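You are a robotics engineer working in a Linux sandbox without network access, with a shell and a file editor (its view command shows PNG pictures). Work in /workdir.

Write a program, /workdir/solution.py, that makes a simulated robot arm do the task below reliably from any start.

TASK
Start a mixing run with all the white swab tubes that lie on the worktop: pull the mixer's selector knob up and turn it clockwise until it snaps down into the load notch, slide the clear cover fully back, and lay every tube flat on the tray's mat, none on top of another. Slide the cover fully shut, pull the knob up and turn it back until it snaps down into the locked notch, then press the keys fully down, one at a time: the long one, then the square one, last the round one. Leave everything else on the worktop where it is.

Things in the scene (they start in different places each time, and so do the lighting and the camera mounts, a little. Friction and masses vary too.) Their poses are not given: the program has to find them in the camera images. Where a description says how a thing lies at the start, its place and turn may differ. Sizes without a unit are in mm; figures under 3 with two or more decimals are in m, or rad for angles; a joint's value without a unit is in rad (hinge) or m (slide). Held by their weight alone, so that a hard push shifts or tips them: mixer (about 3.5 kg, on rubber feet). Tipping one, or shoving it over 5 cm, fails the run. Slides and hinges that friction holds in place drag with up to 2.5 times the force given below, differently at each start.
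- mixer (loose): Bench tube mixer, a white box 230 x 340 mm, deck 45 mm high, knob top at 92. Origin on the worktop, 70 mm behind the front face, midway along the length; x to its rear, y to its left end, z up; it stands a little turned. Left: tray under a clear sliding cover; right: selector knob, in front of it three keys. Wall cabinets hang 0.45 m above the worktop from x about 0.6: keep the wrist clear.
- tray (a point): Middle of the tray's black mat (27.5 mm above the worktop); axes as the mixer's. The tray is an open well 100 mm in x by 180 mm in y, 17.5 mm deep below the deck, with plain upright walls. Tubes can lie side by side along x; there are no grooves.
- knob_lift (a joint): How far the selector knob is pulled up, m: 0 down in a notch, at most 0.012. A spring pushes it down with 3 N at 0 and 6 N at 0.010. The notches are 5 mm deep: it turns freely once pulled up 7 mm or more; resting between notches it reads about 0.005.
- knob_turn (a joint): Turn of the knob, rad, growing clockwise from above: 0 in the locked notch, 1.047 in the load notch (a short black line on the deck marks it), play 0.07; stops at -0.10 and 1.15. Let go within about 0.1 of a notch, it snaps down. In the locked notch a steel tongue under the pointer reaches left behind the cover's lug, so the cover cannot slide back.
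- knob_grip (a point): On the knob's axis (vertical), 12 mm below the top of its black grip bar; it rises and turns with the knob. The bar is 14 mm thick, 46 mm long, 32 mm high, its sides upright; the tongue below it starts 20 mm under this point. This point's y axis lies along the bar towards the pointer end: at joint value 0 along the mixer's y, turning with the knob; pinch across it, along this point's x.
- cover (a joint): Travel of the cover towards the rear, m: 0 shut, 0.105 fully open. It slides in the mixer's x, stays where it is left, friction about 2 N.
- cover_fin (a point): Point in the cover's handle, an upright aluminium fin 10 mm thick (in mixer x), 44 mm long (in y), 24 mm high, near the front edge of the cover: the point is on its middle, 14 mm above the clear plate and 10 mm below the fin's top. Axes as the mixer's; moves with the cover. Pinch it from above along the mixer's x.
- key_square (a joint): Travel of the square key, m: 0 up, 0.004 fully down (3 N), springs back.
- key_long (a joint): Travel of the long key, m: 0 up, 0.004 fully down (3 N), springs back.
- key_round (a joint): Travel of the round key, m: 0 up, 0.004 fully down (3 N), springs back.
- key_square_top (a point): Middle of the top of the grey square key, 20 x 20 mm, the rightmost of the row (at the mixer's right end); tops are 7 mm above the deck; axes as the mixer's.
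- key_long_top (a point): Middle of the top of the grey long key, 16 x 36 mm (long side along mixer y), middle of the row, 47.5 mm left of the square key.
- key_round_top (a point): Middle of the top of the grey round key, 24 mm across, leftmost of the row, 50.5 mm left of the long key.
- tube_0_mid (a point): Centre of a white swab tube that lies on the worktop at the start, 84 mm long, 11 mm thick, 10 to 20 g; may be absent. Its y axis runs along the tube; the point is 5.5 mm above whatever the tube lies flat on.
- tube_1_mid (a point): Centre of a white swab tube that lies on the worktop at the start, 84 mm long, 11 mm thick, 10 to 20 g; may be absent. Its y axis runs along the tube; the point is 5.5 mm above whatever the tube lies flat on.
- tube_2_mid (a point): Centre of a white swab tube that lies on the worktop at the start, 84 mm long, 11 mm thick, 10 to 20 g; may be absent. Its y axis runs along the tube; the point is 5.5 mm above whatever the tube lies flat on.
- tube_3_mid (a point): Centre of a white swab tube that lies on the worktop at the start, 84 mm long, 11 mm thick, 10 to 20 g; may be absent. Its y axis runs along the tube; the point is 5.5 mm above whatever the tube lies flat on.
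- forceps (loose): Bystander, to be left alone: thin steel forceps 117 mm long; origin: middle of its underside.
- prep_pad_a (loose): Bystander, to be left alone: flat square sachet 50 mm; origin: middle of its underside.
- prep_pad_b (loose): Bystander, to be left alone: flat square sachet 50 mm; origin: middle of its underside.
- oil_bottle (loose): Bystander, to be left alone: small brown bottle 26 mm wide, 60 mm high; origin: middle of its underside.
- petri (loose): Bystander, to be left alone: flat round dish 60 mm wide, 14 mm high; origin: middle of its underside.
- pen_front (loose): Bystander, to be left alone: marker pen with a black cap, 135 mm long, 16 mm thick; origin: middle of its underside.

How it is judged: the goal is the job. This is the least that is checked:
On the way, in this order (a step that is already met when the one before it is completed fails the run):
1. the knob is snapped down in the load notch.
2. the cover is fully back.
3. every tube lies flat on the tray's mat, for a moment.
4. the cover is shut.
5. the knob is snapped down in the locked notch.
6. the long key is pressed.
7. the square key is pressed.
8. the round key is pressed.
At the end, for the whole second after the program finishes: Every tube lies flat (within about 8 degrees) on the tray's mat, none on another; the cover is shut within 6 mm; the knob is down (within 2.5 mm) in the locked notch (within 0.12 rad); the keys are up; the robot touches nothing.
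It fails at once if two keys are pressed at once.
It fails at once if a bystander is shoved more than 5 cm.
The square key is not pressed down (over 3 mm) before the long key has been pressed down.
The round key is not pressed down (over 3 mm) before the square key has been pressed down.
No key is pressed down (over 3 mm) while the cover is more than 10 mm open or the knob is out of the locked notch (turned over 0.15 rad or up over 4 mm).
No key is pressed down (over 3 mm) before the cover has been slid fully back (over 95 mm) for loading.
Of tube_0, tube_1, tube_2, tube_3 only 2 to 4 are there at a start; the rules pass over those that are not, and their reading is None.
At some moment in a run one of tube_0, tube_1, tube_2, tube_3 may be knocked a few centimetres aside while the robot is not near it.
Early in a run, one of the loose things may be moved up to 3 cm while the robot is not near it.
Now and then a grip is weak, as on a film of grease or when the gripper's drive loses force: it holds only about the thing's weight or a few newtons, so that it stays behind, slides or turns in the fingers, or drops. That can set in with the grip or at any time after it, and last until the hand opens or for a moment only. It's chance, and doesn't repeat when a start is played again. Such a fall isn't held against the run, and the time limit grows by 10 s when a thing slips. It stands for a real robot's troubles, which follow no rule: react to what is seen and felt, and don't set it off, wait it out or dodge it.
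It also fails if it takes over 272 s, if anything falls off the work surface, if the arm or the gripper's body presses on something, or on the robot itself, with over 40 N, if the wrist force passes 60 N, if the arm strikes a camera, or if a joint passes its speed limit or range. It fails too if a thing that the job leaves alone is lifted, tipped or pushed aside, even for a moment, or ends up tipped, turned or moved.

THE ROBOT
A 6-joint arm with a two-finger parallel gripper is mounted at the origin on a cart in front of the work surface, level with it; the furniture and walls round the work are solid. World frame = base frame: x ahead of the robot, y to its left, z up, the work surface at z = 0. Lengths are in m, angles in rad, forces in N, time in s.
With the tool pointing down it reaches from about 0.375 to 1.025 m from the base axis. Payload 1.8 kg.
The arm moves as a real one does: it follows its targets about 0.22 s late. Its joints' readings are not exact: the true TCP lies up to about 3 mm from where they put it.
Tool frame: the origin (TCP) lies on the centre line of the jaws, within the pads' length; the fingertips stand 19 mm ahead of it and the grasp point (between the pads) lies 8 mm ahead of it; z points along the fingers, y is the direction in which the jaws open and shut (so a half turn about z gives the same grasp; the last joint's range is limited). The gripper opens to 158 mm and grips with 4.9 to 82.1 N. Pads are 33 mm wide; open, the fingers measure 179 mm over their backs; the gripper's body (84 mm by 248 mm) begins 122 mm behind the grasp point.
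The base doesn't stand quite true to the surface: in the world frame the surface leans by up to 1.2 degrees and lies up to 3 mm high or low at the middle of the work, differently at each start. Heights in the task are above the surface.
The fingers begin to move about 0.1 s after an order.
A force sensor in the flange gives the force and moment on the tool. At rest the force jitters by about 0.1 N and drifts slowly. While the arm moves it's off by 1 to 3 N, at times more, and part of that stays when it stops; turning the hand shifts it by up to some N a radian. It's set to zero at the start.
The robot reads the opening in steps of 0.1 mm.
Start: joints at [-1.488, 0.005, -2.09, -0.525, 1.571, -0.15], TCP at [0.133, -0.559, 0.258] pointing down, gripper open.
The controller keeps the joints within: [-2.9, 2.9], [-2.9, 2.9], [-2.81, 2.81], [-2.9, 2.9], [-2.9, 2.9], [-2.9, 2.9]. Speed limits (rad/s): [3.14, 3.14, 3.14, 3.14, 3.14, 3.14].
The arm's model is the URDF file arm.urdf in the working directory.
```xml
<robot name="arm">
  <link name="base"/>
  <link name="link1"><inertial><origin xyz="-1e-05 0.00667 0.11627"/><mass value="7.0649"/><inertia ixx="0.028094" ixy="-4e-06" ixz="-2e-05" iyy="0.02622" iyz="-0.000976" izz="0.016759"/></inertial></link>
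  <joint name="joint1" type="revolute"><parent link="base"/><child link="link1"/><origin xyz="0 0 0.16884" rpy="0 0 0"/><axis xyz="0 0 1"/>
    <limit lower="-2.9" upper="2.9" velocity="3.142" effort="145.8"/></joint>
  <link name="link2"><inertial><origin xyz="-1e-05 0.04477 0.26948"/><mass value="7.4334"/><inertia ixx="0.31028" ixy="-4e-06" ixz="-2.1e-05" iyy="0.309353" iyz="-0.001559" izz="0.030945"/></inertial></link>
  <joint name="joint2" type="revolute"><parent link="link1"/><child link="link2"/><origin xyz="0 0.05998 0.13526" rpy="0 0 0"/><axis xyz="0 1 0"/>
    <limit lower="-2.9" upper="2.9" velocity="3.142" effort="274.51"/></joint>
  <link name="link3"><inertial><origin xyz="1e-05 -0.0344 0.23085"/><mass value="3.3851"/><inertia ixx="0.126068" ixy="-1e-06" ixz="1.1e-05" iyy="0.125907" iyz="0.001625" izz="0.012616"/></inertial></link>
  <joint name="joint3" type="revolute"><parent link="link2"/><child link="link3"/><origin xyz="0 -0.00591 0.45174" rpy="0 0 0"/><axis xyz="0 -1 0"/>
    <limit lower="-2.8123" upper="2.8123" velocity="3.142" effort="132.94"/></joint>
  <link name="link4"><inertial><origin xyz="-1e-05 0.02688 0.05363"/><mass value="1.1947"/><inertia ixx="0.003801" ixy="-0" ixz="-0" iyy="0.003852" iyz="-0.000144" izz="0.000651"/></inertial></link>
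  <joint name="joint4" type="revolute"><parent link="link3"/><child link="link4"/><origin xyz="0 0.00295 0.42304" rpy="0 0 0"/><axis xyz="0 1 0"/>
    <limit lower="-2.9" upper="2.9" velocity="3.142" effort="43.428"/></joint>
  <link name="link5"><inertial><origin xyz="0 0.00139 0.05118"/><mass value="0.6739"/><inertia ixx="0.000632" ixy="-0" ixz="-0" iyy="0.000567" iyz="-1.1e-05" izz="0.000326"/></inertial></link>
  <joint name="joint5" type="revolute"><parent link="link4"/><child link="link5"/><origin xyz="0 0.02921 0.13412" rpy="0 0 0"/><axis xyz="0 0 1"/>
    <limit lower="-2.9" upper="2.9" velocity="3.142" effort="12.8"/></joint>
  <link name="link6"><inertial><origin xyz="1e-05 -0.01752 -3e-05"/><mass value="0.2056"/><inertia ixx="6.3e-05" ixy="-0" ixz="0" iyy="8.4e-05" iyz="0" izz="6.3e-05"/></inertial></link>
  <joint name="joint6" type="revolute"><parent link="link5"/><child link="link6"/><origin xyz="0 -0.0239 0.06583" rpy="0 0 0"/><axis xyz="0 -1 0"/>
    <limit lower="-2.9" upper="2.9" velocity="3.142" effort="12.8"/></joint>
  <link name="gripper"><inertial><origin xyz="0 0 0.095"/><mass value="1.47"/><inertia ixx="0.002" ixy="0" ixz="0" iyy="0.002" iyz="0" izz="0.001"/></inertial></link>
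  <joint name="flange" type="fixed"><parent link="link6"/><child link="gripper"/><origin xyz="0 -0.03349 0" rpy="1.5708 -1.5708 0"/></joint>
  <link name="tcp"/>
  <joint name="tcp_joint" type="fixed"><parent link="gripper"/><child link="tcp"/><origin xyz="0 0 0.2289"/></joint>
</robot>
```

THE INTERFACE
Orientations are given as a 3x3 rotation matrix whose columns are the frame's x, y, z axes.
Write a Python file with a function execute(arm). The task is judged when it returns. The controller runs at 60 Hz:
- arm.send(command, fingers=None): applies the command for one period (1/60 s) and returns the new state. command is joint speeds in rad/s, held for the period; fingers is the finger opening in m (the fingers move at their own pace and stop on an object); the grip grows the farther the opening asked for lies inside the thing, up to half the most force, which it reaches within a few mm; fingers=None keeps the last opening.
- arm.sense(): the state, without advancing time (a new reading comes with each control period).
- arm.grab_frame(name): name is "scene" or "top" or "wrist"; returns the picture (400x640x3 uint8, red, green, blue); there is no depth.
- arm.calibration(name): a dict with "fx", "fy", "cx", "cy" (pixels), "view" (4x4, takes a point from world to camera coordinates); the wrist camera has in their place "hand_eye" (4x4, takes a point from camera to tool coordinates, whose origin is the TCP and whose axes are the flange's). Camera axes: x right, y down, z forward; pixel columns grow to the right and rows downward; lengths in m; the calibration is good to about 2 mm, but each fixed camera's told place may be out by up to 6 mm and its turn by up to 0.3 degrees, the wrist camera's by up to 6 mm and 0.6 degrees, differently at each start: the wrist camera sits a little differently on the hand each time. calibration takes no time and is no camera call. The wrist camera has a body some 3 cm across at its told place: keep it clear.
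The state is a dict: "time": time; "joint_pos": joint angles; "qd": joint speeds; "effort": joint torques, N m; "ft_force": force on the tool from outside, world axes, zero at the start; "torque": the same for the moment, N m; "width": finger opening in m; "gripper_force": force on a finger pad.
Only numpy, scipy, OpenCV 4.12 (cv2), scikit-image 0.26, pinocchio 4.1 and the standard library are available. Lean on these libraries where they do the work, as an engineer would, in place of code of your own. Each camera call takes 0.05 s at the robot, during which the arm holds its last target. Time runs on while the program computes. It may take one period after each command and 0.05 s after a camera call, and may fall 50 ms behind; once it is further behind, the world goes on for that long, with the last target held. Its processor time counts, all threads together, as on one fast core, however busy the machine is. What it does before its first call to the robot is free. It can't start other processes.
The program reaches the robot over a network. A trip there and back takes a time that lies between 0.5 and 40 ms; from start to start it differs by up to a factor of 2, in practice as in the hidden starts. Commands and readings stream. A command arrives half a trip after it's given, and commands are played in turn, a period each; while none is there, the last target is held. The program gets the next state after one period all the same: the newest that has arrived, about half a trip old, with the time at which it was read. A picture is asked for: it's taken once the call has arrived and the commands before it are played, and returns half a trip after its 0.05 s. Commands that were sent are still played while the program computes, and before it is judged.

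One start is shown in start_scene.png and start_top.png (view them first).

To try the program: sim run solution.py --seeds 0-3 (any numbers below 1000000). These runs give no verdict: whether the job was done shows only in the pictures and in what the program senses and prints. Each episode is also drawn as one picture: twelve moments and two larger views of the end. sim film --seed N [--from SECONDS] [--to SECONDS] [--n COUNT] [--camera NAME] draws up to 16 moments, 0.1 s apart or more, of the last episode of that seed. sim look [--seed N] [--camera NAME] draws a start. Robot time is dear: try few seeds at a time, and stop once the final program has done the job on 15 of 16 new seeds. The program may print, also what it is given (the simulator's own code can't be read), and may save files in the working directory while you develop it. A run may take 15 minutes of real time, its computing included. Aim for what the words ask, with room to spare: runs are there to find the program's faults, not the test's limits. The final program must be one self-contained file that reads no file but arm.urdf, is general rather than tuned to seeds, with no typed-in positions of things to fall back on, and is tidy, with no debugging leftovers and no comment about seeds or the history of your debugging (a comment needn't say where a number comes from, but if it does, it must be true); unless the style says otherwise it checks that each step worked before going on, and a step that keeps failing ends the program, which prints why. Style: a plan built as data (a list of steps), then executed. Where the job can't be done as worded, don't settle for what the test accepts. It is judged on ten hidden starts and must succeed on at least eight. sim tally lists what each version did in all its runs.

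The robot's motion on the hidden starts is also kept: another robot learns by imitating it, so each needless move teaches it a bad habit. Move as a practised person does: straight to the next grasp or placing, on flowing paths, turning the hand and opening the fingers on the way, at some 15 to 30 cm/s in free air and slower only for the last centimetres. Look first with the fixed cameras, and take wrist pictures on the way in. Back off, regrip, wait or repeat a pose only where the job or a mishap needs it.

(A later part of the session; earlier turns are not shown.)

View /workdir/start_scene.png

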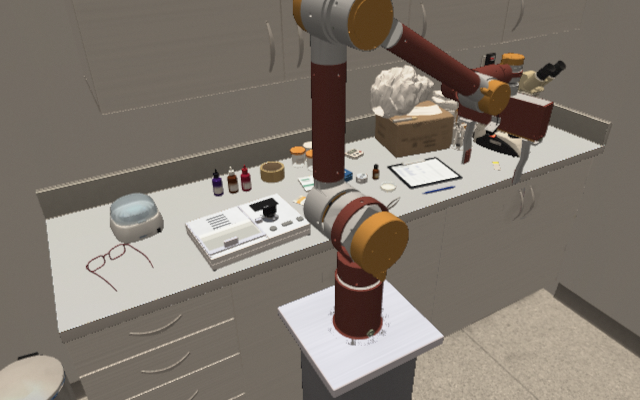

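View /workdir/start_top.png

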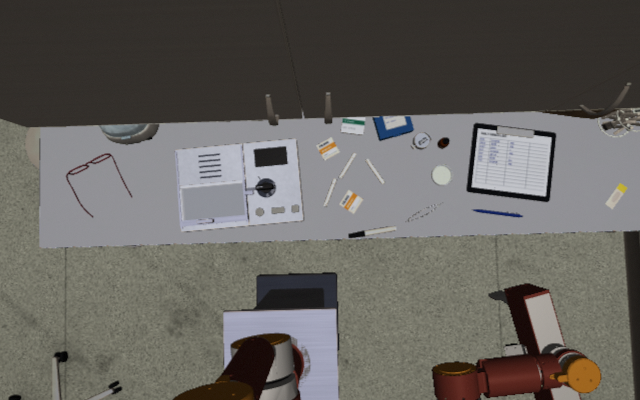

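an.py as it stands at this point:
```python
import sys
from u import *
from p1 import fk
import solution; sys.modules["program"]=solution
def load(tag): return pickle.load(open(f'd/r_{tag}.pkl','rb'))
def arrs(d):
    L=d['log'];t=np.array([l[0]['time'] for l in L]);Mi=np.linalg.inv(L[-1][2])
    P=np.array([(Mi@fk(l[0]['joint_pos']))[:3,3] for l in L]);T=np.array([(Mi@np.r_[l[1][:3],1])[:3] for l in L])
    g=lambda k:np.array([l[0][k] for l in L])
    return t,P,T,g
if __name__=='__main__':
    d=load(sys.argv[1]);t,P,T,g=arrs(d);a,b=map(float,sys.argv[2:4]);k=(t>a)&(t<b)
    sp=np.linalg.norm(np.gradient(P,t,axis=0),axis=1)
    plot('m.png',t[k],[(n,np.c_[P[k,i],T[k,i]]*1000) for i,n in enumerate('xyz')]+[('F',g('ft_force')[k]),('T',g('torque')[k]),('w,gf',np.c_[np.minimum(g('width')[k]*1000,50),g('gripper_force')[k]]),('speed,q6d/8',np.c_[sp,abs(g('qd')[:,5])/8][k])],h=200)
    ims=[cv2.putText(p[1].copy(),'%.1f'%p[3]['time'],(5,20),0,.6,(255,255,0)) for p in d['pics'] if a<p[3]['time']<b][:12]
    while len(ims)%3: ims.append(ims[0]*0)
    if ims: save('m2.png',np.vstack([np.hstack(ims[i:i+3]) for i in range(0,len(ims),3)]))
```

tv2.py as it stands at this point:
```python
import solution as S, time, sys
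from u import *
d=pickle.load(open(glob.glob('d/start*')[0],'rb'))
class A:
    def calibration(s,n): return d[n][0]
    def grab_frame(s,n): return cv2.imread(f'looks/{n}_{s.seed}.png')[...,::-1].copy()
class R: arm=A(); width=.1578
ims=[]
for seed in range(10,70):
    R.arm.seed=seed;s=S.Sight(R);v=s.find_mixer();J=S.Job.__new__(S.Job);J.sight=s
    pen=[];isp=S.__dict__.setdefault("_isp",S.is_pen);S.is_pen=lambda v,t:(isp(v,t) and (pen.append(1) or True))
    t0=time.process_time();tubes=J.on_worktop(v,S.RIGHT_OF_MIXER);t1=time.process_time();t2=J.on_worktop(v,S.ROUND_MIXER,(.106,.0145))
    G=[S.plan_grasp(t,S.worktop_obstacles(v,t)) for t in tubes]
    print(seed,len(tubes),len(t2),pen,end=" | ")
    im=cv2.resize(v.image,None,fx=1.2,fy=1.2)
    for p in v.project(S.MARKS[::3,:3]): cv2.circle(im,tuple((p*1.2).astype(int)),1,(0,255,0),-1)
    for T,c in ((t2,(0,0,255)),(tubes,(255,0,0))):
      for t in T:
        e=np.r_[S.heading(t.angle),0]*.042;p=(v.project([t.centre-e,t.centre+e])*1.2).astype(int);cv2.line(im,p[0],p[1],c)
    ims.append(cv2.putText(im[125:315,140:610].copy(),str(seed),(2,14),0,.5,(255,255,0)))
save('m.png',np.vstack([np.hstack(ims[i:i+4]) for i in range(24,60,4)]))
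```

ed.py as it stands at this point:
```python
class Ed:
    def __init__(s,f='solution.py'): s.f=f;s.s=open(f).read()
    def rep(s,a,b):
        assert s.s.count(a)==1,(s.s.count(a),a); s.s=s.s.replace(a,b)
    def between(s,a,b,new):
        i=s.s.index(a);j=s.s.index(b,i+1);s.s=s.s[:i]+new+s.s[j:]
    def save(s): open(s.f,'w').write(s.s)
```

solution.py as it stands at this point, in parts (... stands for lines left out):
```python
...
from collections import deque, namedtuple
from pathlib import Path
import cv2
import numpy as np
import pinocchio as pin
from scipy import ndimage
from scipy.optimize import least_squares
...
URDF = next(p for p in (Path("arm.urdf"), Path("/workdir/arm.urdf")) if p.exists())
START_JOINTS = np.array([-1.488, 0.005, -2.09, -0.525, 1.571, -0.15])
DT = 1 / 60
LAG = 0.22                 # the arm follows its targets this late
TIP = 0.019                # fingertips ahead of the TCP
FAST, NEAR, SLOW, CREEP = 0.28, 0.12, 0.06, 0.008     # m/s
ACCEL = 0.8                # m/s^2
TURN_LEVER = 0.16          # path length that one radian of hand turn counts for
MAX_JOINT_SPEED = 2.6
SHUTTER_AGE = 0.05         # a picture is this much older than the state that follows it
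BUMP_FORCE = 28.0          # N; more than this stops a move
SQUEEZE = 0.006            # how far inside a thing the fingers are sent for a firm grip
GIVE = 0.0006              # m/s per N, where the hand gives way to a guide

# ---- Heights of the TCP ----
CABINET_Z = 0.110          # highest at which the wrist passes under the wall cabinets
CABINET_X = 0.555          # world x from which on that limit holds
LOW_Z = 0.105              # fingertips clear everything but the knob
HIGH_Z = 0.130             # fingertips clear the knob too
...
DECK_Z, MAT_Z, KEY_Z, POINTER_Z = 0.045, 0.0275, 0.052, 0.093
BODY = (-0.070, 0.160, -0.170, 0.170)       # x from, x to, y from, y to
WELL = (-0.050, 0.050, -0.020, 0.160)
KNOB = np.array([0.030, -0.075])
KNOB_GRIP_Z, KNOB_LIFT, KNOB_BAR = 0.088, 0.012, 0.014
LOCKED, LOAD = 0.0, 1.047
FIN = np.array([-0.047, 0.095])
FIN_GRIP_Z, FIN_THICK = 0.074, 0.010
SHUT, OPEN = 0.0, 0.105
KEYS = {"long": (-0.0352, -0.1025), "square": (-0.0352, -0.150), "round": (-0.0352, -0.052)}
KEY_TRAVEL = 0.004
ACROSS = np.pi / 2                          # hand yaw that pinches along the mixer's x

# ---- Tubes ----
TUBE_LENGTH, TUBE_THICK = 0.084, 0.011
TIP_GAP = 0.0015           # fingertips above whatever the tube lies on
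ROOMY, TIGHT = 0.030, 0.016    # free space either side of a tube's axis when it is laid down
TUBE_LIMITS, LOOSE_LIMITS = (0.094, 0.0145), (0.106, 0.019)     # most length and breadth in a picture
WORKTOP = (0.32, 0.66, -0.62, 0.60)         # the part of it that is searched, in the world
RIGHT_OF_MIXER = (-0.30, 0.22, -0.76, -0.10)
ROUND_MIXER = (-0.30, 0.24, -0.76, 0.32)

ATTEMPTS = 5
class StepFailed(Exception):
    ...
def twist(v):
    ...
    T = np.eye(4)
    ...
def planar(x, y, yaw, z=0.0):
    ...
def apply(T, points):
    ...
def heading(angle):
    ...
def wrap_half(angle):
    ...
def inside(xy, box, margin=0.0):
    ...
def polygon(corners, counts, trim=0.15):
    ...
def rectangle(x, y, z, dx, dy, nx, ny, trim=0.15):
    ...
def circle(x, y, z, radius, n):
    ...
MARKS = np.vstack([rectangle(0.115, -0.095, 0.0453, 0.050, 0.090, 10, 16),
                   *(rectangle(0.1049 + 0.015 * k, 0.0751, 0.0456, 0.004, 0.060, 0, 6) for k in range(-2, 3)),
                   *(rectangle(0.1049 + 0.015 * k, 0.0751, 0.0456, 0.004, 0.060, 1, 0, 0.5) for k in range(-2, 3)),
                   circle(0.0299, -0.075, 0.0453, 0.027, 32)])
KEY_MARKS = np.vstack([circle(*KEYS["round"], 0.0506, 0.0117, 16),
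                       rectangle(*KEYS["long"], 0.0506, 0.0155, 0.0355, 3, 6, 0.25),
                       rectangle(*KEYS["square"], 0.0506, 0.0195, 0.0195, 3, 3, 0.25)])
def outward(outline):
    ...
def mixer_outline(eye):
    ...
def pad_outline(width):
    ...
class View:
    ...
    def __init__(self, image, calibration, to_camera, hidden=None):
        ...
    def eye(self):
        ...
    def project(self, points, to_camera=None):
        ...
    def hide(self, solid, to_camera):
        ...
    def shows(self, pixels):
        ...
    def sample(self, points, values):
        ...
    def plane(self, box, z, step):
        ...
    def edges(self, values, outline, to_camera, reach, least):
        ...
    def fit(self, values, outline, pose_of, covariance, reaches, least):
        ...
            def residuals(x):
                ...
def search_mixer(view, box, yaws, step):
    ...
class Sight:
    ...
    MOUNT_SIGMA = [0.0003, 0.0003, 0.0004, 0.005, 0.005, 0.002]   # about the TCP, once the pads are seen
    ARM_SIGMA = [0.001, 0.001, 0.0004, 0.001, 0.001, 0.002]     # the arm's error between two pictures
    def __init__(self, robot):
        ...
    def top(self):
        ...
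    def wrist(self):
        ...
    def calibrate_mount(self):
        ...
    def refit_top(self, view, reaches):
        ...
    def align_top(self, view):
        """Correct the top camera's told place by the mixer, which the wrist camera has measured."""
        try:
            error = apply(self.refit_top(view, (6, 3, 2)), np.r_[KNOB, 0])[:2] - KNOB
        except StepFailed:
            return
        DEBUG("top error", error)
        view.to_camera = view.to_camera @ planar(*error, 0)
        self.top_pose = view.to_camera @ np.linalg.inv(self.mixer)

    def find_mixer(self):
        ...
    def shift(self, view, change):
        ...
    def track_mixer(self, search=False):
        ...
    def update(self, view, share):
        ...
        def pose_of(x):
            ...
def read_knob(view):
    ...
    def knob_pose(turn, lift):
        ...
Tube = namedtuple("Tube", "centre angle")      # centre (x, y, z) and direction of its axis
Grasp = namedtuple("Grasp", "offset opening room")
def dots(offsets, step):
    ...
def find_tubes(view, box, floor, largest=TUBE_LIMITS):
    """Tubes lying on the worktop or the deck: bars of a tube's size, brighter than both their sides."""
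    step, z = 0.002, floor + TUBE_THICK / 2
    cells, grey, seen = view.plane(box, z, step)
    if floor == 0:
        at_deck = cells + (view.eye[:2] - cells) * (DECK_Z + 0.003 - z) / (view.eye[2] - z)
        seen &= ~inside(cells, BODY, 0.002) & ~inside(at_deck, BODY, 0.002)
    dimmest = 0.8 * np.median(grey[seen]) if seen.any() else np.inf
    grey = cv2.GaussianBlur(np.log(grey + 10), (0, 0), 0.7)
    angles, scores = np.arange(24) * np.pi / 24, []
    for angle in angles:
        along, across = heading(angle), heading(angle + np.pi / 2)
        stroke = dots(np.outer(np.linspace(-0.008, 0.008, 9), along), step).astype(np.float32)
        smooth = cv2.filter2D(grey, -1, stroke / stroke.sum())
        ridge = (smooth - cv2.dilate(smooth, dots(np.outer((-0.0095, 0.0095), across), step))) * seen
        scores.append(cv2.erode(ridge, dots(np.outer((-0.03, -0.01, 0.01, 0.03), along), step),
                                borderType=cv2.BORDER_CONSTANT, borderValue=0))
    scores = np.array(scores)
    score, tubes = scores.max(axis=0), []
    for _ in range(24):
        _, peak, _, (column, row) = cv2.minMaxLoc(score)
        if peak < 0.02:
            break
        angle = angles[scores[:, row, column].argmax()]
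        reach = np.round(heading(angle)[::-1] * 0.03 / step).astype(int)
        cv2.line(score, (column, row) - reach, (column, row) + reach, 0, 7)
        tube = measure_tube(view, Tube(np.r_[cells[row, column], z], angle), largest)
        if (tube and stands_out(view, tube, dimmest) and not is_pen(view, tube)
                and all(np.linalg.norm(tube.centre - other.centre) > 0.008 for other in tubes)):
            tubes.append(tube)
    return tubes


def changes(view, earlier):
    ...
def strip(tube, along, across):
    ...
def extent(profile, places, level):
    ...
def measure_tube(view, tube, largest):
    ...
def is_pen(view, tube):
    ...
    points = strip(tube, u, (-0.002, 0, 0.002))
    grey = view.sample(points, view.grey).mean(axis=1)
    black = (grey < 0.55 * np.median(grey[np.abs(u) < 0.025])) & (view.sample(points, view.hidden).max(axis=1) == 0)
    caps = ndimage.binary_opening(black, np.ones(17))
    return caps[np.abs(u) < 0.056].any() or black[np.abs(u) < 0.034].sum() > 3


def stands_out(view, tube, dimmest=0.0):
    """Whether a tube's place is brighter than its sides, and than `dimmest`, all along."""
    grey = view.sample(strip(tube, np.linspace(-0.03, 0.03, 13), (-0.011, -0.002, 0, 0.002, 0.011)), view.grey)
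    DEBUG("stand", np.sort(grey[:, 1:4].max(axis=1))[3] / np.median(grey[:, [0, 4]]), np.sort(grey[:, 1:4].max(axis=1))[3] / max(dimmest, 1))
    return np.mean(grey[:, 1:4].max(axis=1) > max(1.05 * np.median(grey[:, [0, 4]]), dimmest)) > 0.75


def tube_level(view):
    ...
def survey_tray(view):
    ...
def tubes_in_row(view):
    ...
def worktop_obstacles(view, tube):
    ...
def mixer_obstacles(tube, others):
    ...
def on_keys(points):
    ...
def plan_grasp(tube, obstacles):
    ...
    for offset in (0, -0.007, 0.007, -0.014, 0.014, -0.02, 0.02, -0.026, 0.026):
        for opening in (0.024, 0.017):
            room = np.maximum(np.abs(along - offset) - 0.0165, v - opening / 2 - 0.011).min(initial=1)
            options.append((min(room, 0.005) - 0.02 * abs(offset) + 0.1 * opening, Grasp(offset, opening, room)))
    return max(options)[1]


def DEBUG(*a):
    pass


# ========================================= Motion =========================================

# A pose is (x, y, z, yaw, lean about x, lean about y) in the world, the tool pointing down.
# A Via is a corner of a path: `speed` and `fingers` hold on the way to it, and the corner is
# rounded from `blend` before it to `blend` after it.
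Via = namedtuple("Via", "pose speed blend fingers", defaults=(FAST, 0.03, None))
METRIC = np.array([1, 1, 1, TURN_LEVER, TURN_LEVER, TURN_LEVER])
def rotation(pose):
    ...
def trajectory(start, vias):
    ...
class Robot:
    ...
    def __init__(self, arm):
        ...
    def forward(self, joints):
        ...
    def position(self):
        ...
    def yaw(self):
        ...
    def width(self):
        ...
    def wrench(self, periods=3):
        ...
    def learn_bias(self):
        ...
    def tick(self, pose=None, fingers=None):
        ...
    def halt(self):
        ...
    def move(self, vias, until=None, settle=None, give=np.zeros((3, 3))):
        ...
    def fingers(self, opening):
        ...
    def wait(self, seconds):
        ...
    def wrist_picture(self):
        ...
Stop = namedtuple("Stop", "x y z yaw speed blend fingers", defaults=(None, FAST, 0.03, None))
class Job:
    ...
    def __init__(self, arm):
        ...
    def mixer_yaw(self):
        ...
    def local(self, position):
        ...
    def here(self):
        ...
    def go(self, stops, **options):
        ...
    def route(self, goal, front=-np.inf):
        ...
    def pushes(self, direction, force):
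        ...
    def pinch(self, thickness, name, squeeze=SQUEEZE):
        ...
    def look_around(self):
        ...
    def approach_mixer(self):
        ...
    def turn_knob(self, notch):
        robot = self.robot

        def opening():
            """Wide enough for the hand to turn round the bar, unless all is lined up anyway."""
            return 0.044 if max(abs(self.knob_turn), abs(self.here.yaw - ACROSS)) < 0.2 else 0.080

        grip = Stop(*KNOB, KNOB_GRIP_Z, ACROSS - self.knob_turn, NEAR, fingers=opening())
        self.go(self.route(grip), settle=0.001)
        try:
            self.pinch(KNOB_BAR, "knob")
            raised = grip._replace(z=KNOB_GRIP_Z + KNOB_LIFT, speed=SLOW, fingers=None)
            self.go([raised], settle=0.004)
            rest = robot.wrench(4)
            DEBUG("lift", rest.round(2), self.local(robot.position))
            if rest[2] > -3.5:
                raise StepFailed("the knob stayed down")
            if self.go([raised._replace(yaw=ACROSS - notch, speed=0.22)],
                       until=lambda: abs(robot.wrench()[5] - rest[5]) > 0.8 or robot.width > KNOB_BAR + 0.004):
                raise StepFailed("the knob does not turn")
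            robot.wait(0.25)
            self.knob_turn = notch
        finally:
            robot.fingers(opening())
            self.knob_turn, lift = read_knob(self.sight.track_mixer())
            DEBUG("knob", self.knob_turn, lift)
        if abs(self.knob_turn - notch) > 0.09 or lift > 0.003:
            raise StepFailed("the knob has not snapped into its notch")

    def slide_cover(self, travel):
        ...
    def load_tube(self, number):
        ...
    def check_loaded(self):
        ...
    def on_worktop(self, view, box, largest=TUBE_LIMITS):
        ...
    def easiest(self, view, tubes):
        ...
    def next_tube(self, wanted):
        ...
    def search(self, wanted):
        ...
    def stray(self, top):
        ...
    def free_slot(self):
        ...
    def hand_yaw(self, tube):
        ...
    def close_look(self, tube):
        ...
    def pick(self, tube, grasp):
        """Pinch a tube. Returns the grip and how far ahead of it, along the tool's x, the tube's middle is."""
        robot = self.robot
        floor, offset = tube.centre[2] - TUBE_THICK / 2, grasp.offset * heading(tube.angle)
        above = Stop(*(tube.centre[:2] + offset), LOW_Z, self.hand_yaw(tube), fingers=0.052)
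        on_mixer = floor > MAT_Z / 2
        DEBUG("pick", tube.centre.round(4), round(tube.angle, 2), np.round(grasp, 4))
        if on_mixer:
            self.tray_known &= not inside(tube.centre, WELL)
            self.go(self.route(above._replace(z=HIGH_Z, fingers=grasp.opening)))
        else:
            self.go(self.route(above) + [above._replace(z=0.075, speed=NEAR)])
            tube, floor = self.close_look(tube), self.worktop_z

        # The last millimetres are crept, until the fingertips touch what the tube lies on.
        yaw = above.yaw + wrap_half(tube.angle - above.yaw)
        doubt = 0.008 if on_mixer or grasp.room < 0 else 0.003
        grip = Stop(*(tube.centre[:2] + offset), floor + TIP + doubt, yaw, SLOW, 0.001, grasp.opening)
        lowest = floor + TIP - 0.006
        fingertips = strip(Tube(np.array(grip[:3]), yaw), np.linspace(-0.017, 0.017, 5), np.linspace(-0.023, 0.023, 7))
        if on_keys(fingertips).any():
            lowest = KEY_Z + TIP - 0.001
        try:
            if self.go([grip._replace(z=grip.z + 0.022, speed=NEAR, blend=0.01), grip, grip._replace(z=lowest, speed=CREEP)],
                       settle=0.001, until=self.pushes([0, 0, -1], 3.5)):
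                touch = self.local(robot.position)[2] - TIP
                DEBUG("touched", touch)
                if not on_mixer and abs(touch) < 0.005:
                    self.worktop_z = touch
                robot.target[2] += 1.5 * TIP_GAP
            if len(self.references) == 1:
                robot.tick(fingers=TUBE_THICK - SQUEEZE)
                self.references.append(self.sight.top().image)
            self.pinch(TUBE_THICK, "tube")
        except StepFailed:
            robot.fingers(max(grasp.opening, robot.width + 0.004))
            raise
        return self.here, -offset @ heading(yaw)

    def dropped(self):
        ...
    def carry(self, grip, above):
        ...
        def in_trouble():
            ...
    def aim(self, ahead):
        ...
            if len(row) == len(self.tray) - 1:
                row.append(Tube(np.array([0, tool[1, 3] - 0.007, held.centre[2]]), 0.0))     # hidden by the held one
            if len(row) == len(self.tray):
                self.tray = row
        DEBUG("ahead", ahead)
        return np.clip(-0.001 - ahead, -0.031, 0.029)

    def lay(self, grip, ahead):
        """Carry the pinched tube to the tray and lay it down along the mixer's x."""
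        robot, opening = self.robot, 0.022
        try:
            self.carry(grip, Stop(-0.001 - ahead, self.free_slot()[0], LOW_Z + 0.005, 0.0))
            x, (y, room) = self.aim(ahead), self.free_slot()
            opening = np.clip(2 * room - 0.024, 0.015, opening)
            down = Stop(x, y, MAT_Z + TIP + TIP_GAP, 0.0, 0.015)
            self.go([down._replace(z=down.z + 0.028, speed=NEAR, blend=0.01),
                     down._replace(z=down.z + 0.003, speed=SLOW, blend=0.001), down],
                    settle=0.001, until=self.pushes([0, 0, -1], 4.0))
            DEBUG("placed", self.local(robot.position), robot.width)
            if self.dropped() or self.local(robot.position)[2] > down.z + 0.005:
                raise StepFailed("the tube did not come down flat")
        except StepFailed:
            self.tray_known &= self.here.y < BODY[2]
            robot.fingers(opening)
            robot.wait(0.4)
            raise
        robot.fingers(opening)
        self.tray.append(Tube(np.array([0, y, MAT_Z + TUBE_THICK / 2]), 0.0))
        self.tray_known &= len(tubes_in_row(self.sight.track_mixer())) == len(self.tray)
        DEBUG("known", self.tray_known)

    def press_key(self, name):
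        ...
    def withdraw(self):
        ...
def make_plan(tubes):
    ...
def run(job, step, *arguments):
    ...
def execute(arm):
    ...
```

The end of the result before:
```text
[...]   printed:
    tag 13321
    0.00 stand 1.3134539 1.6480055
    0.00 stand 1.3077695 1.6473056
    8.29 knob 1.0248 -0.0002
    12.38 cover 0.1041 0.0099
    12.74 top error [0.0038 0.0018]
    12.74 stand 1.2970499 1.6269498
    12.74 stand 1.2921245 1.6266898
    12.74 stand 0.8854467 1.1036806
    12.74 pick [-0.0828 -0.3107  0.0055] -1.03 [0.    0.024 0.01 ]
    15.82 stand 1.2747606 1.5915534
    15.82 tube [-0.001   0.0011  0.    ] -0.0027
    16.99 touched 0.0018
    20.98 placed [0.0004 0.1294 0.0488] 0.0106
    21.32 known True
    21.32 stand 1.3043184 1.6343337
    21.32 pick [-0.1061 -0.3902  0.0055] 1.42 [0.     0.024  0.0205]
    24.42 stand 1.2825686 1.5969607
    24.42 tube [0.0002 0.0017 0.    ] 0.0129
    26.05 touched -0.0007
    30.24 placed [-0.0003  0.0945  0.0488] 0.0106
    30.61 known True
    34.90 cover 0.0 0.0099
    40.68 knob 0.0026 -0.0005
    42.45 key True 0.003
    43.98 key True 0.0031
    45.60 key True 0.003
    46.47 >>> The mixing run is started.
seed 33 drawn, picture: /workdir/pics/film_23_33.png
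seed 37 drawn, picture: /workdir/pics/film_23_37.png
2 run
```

```bash
cd /workdir; python an.py 11419 30 60; cp m.png m3.png; python an.py 13321 0 48
```

View /workdir/m3.png

View /workdir/m.png

View /workdir/pics/film_21_24.png

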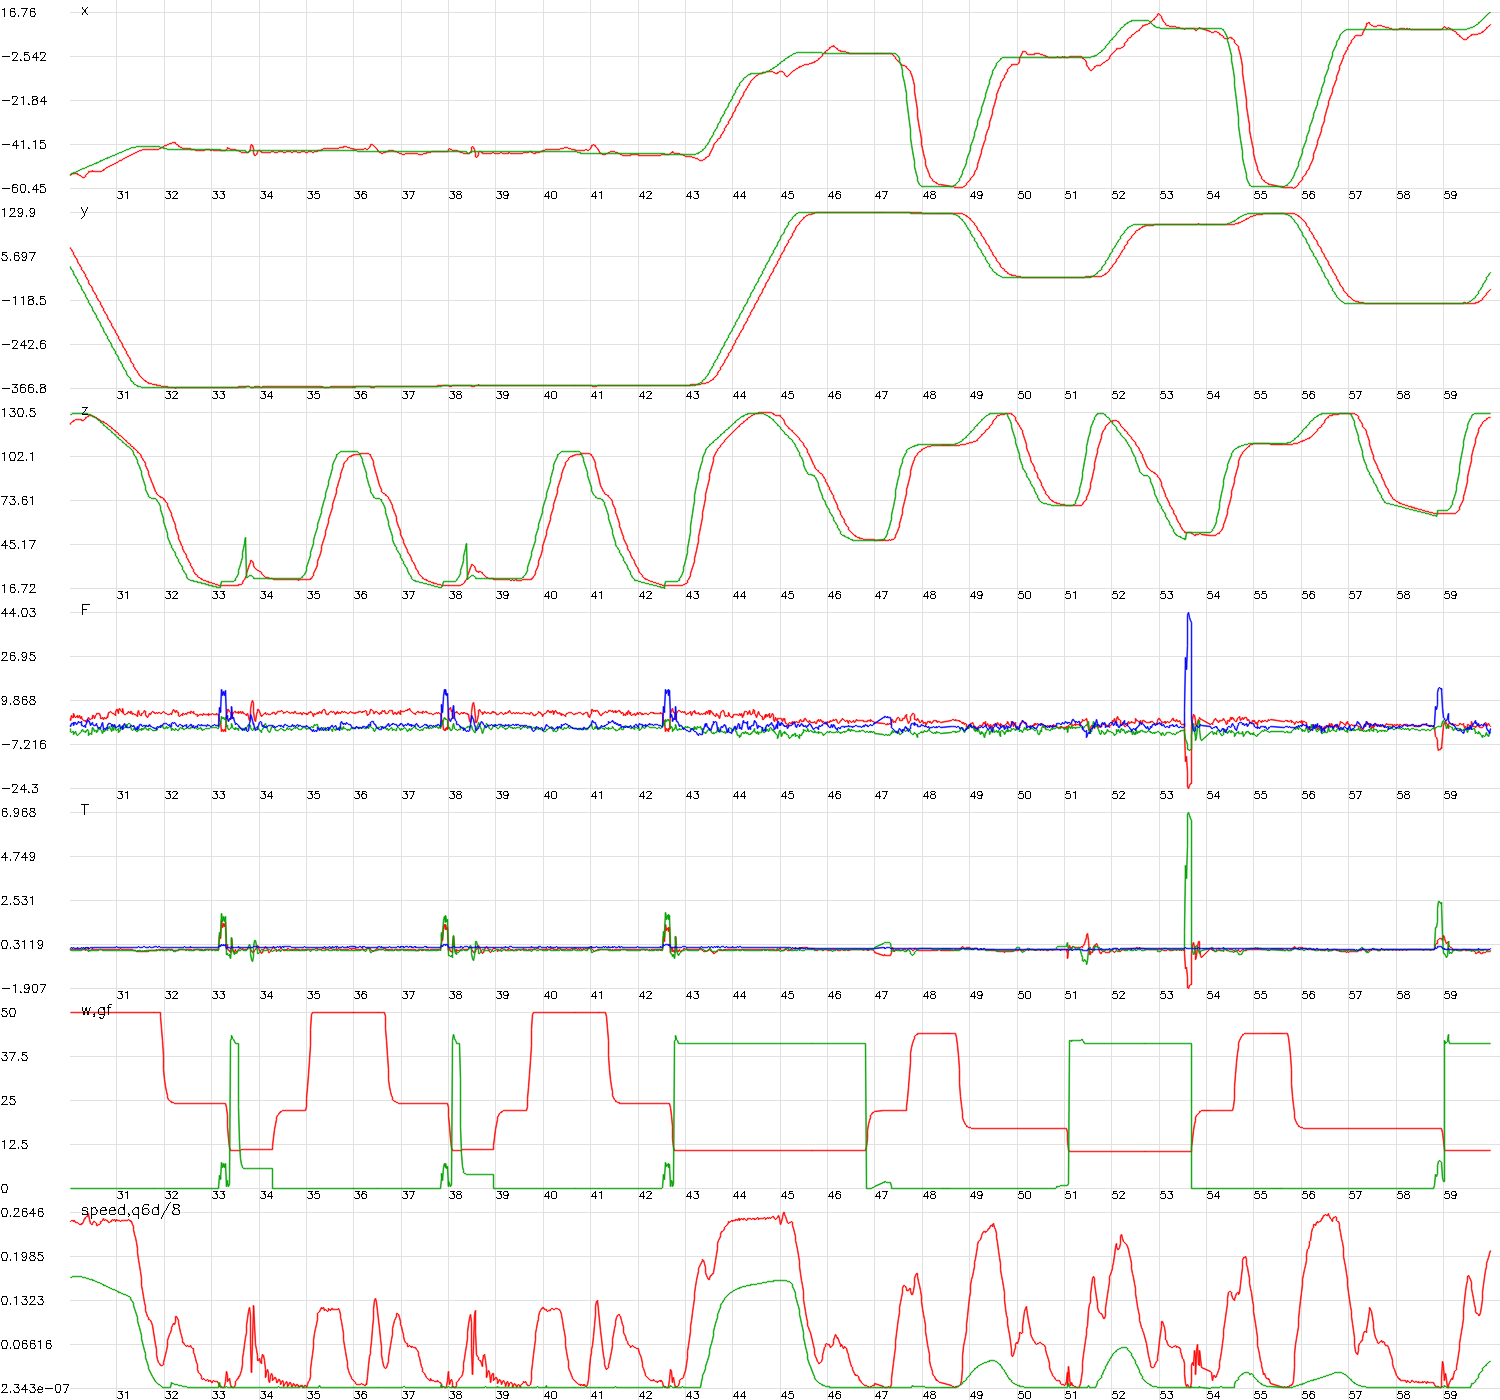

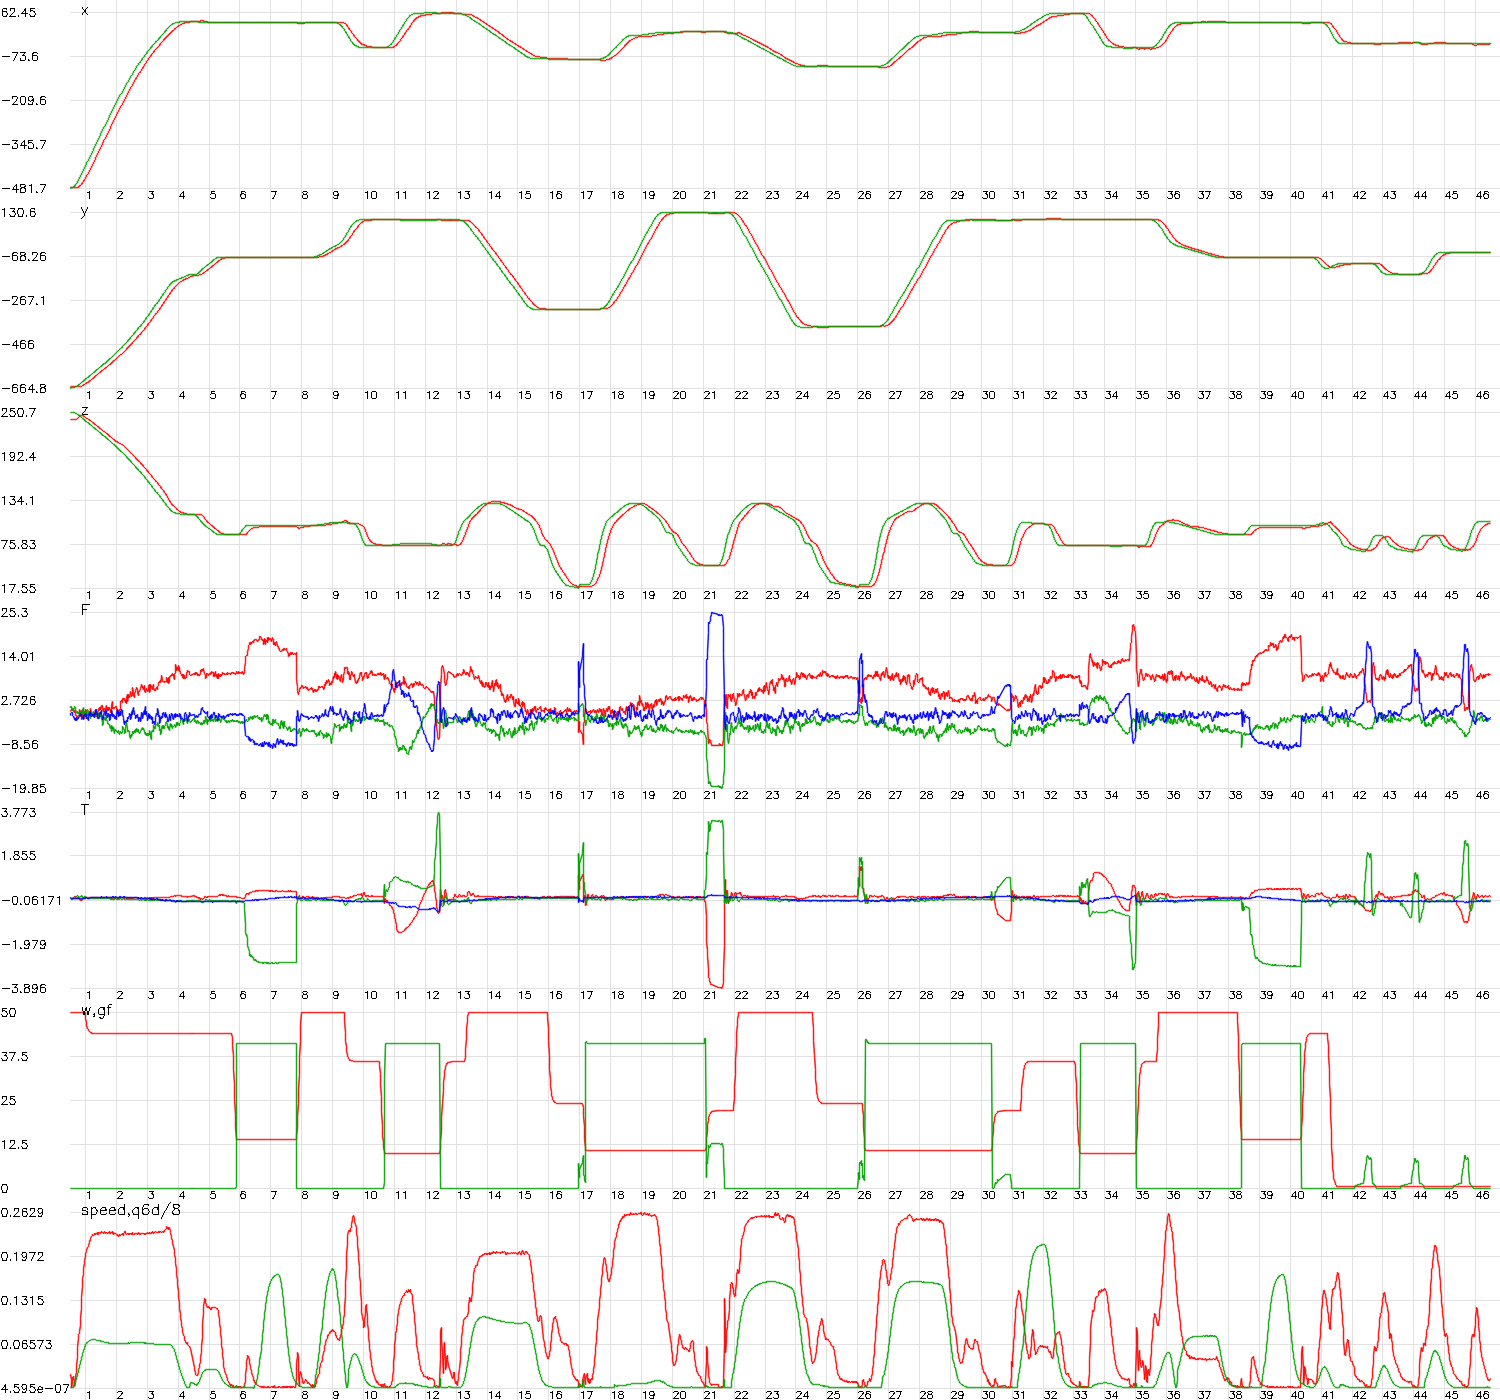

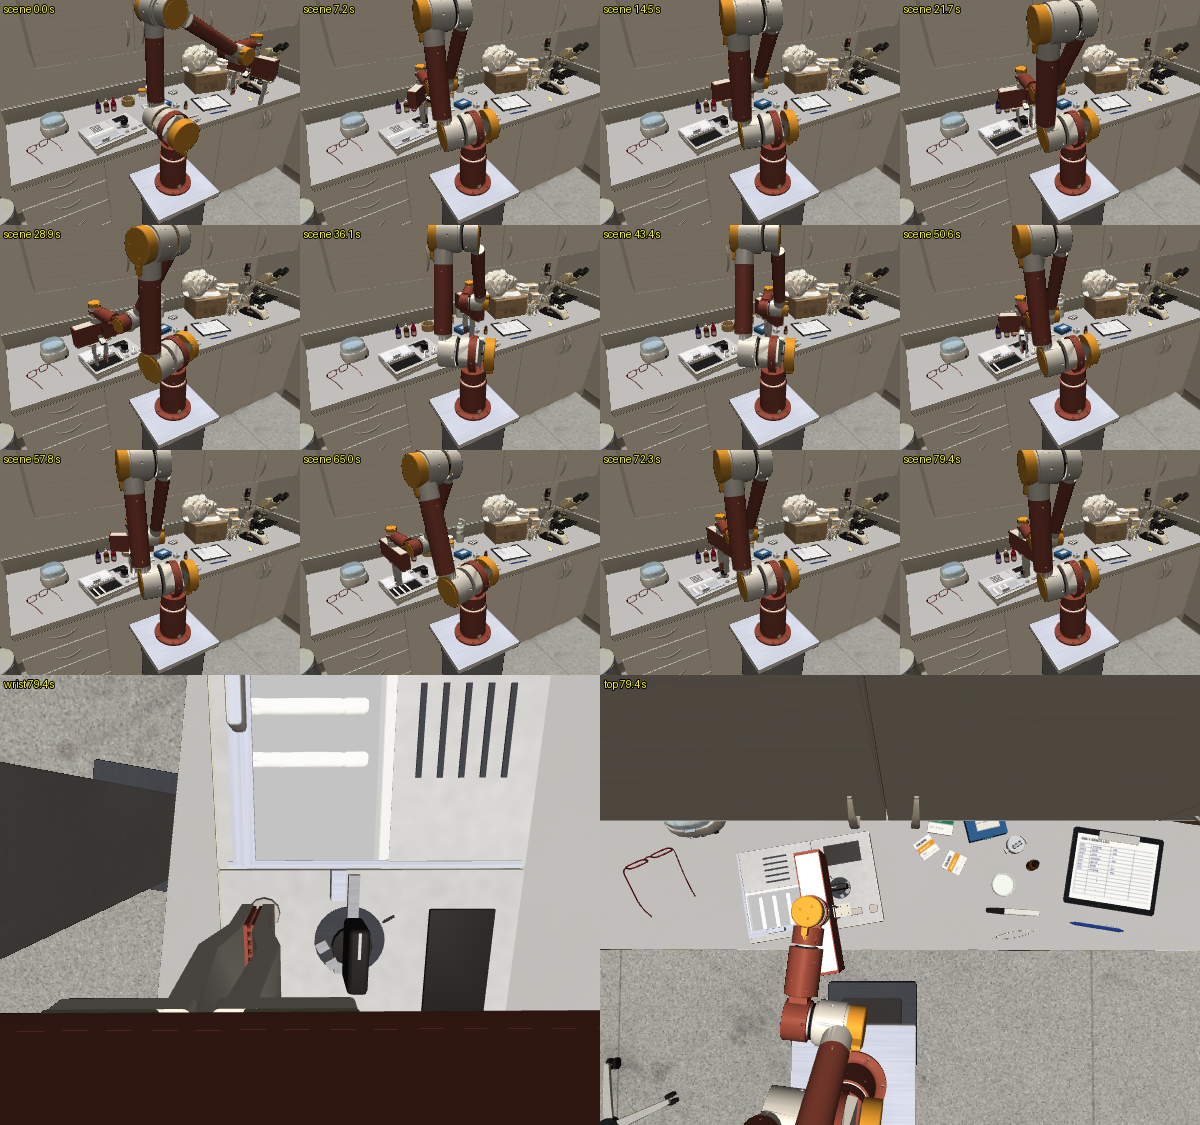

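```bash
cd /workdir; python an.py 13321 19.8 22.2
```

View /workdir/m.png

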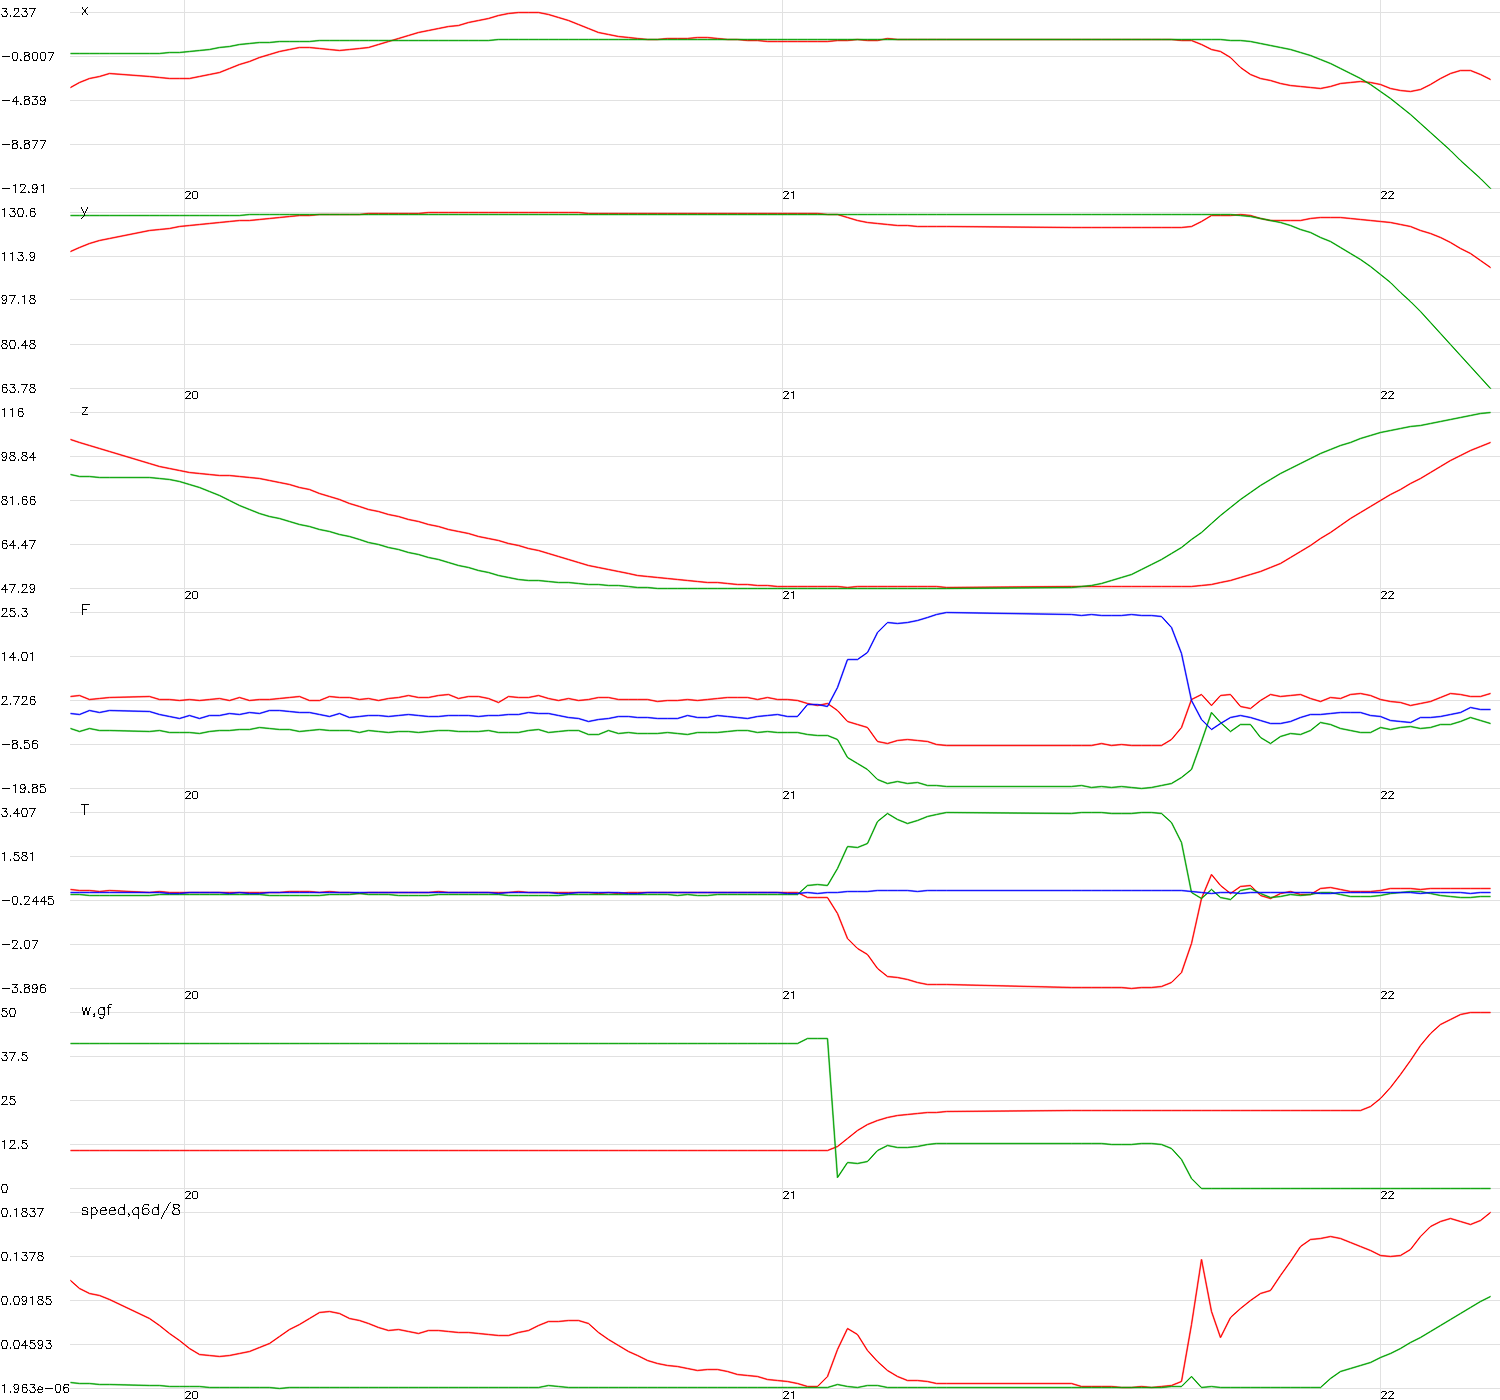

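```bash
cd /workdir; python - <<'E'
from ed import Ed
e=Ed()
e.rep("TIP_GAP = 0.0015  ","TIP_GAP = 0.0025  ")
e.rep("robot.target[2] += 1.5 * TIP_GAP","robot.target[2] += TIP_GAP")
e.rep('''        """Pinch a tube. Returns the grip and how far ahead of it, along the tool's x, the tube's middle is."""''',
'''        """Pinch a tube.

        Returns the grip, how far ahead of it (along the tool's x) the tube's middle is, and how
        far its underside hangs below the fingertips.
        """''')
e.rep("""        return self.here, -offset @ heading(yaw)""","""        return self.here, -offset @ heading(yaw), np.clip(self.here.z - TIP - floor, TIP_GAP, 0.006)""")
e.rep("""                if not on_mixer and abs(touch) < 0.005:
                    self.worktop_z = touch""","""                if not on_mixer and abs(touch) < 0.005:
                    self.worktop_z = floor = touch""")
e.rep("def lay(self, grip, ahead):","def lay(self, grip, ahead, hang):")
e.between("            down = Stop(x, y, MAT_Z","        except StepFailed:","""            down = Stop(x, y, MAT_Z + TIP + hang, 0.0, 0.015)
            touched = self.go([down._replace(z=down.z + 0.028, speed=NEAR, blend=0.01),
                               down._replace(z=down.z + 0.003, speed=SLOW, blend=0.001), down],
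                              settle=0.001, until=self.pushes([0, 0, -1], 4.0))
            DEBUG("placed", self.local(robot.position), robot.width, touched)
            if self.dropped() or self.local(robot.position)[2] > down.z + 0.005:
                raise StepFailed("the tube did not come down flat")
            if touched:
                robot.target[2] += TIP_GAP      # so that the opening fingers do not scrape the mat
                robot.wait(0.15)
""")
e.rep("""        grip = Stop(*KNOB, KNOB_GRIP_Z, ACROSS - self.knob_turn, NEAR, fingers=opening())
""","""        grip = Stop(*KNOB, KNOB_GRIP_Z, ACROSS - self.knob_turn, fingers=opening())
        grip = grip._replace(speed=NEAR if abs(grip.yaw - self.here.yaw) < 0.2 else TURNING)
""")
e.rep("raised._replace(yaw=ACROSS - notch, speed=0.22)","raised._replace(yaw=ACROSS - notch, speed=TURNING)")
e.rep("MAX_JOINT_SPEED = 2.6","TURNING = 0.22             # speed along that length for turning about the knob\nMAX_JOINT_SPEED = 2.6")
e.rep("def stands_out(view, tube, dimmest=0.0):","def stands_out(view, tube, contrast=1.05, dimmest=0.0):")
e.rep('''is brighter than its sides, and than `dimmest`, all along."""''','''is `contrast` times as bright as its sides, and above `dimmest`, all along."""''')
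e.rep("max(1.05 * np.median","max(contrast * np.median")
e.rep("stands_out(view, tube, dimmest)","stands_out(view, tube, 1.12, dimmest)")
e.save()
E
cat > fin.py <<'E'
import re,sys
s=open('sol_dbg.py').read()
s=s.replace("def DEBUG(*a):\n    pass\n\n\n","")
s=re.sub(r"^ *DEBUG\(.*\)\n","",s,flags=re.M)
assert 'DEBUG' not in s
open('solution.py','w').write(s)
E
cp solution.py sol_dbg.py; sed -i "s/f='solution.py'/f='sol_dbg.py'/" ed.py; python fin.py; awk 'length>120{print FILENAME": "FNR" "length}' solution.py; python -m pyflakes solution.py; for n in $(grep -oE "\b[A-Z][A-Z_]+\b" solution.py | sort | uniq -c | awk '$1==1{print $2}'); do echo -n "$n "; done; OMP_NUM_THREADS=1 python tv2.py
```

```text
solution.py: 375 123
solution.py: 531 124
solution.py: 908 121
solution.py: 1034 125
BORDER_CONSTANT INTER_CUBIC LOCAL_WORLD_ALIGNED TM_CCORR 10 4 4 [] | 11 4 4 [] | 12 4 4 [] | 13 2 2 [] | 14 4 4 [] | 15 4 4 [] | 16 4 4 [] | 17 2 2 [] | 18 4 4 [] | 19 3 3 [] | 20 2 2 [] | 21 4 4 [] | 22 4 4 [] | 23 2 2 [] | 24 3 3 [] | 25 2 2 [] | 26 2 2 [] | 27 3 3 [] | 28 2 2 [] | 29 4 4 [] | 30 2 2 [1] | 31 3 3 [] | 32 2 2 [] | 33 3 3 [] | 34 4 4 [] | 35 2 2 [] | 36 3 3 [] | 37 2 2 [] | 38 3 3 [] | 39 2 2 [] | 40 4 4 [] | 41 3 3 [] | 42 2 2 [1, 1] | 43 3 3 [] | 44 4 4 [] | 45 4 4 [] | 46 3 3 [] | 47 4 4 [] | 48 4 4 [] | 49 3 3 [] | 50 2 2 [] | 51 3 3 [] | 52 2 2 [] | 53 4 4 [] | 54 3 3 [] | 55 4 4 [] | 56 2 2 [] | 57 4 4 [] | 58 3 3 [] | 59 2 2 [] | 60 4 4 [] | 61 4 4 [] | 62 2 2 [] | 63 4 4 [] | 64 4 4 [] | 65 3 3 [] | 66 4 4 [] | 67 3 3 [] | 68 2 2 [] | 69 2 2 [] |
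```

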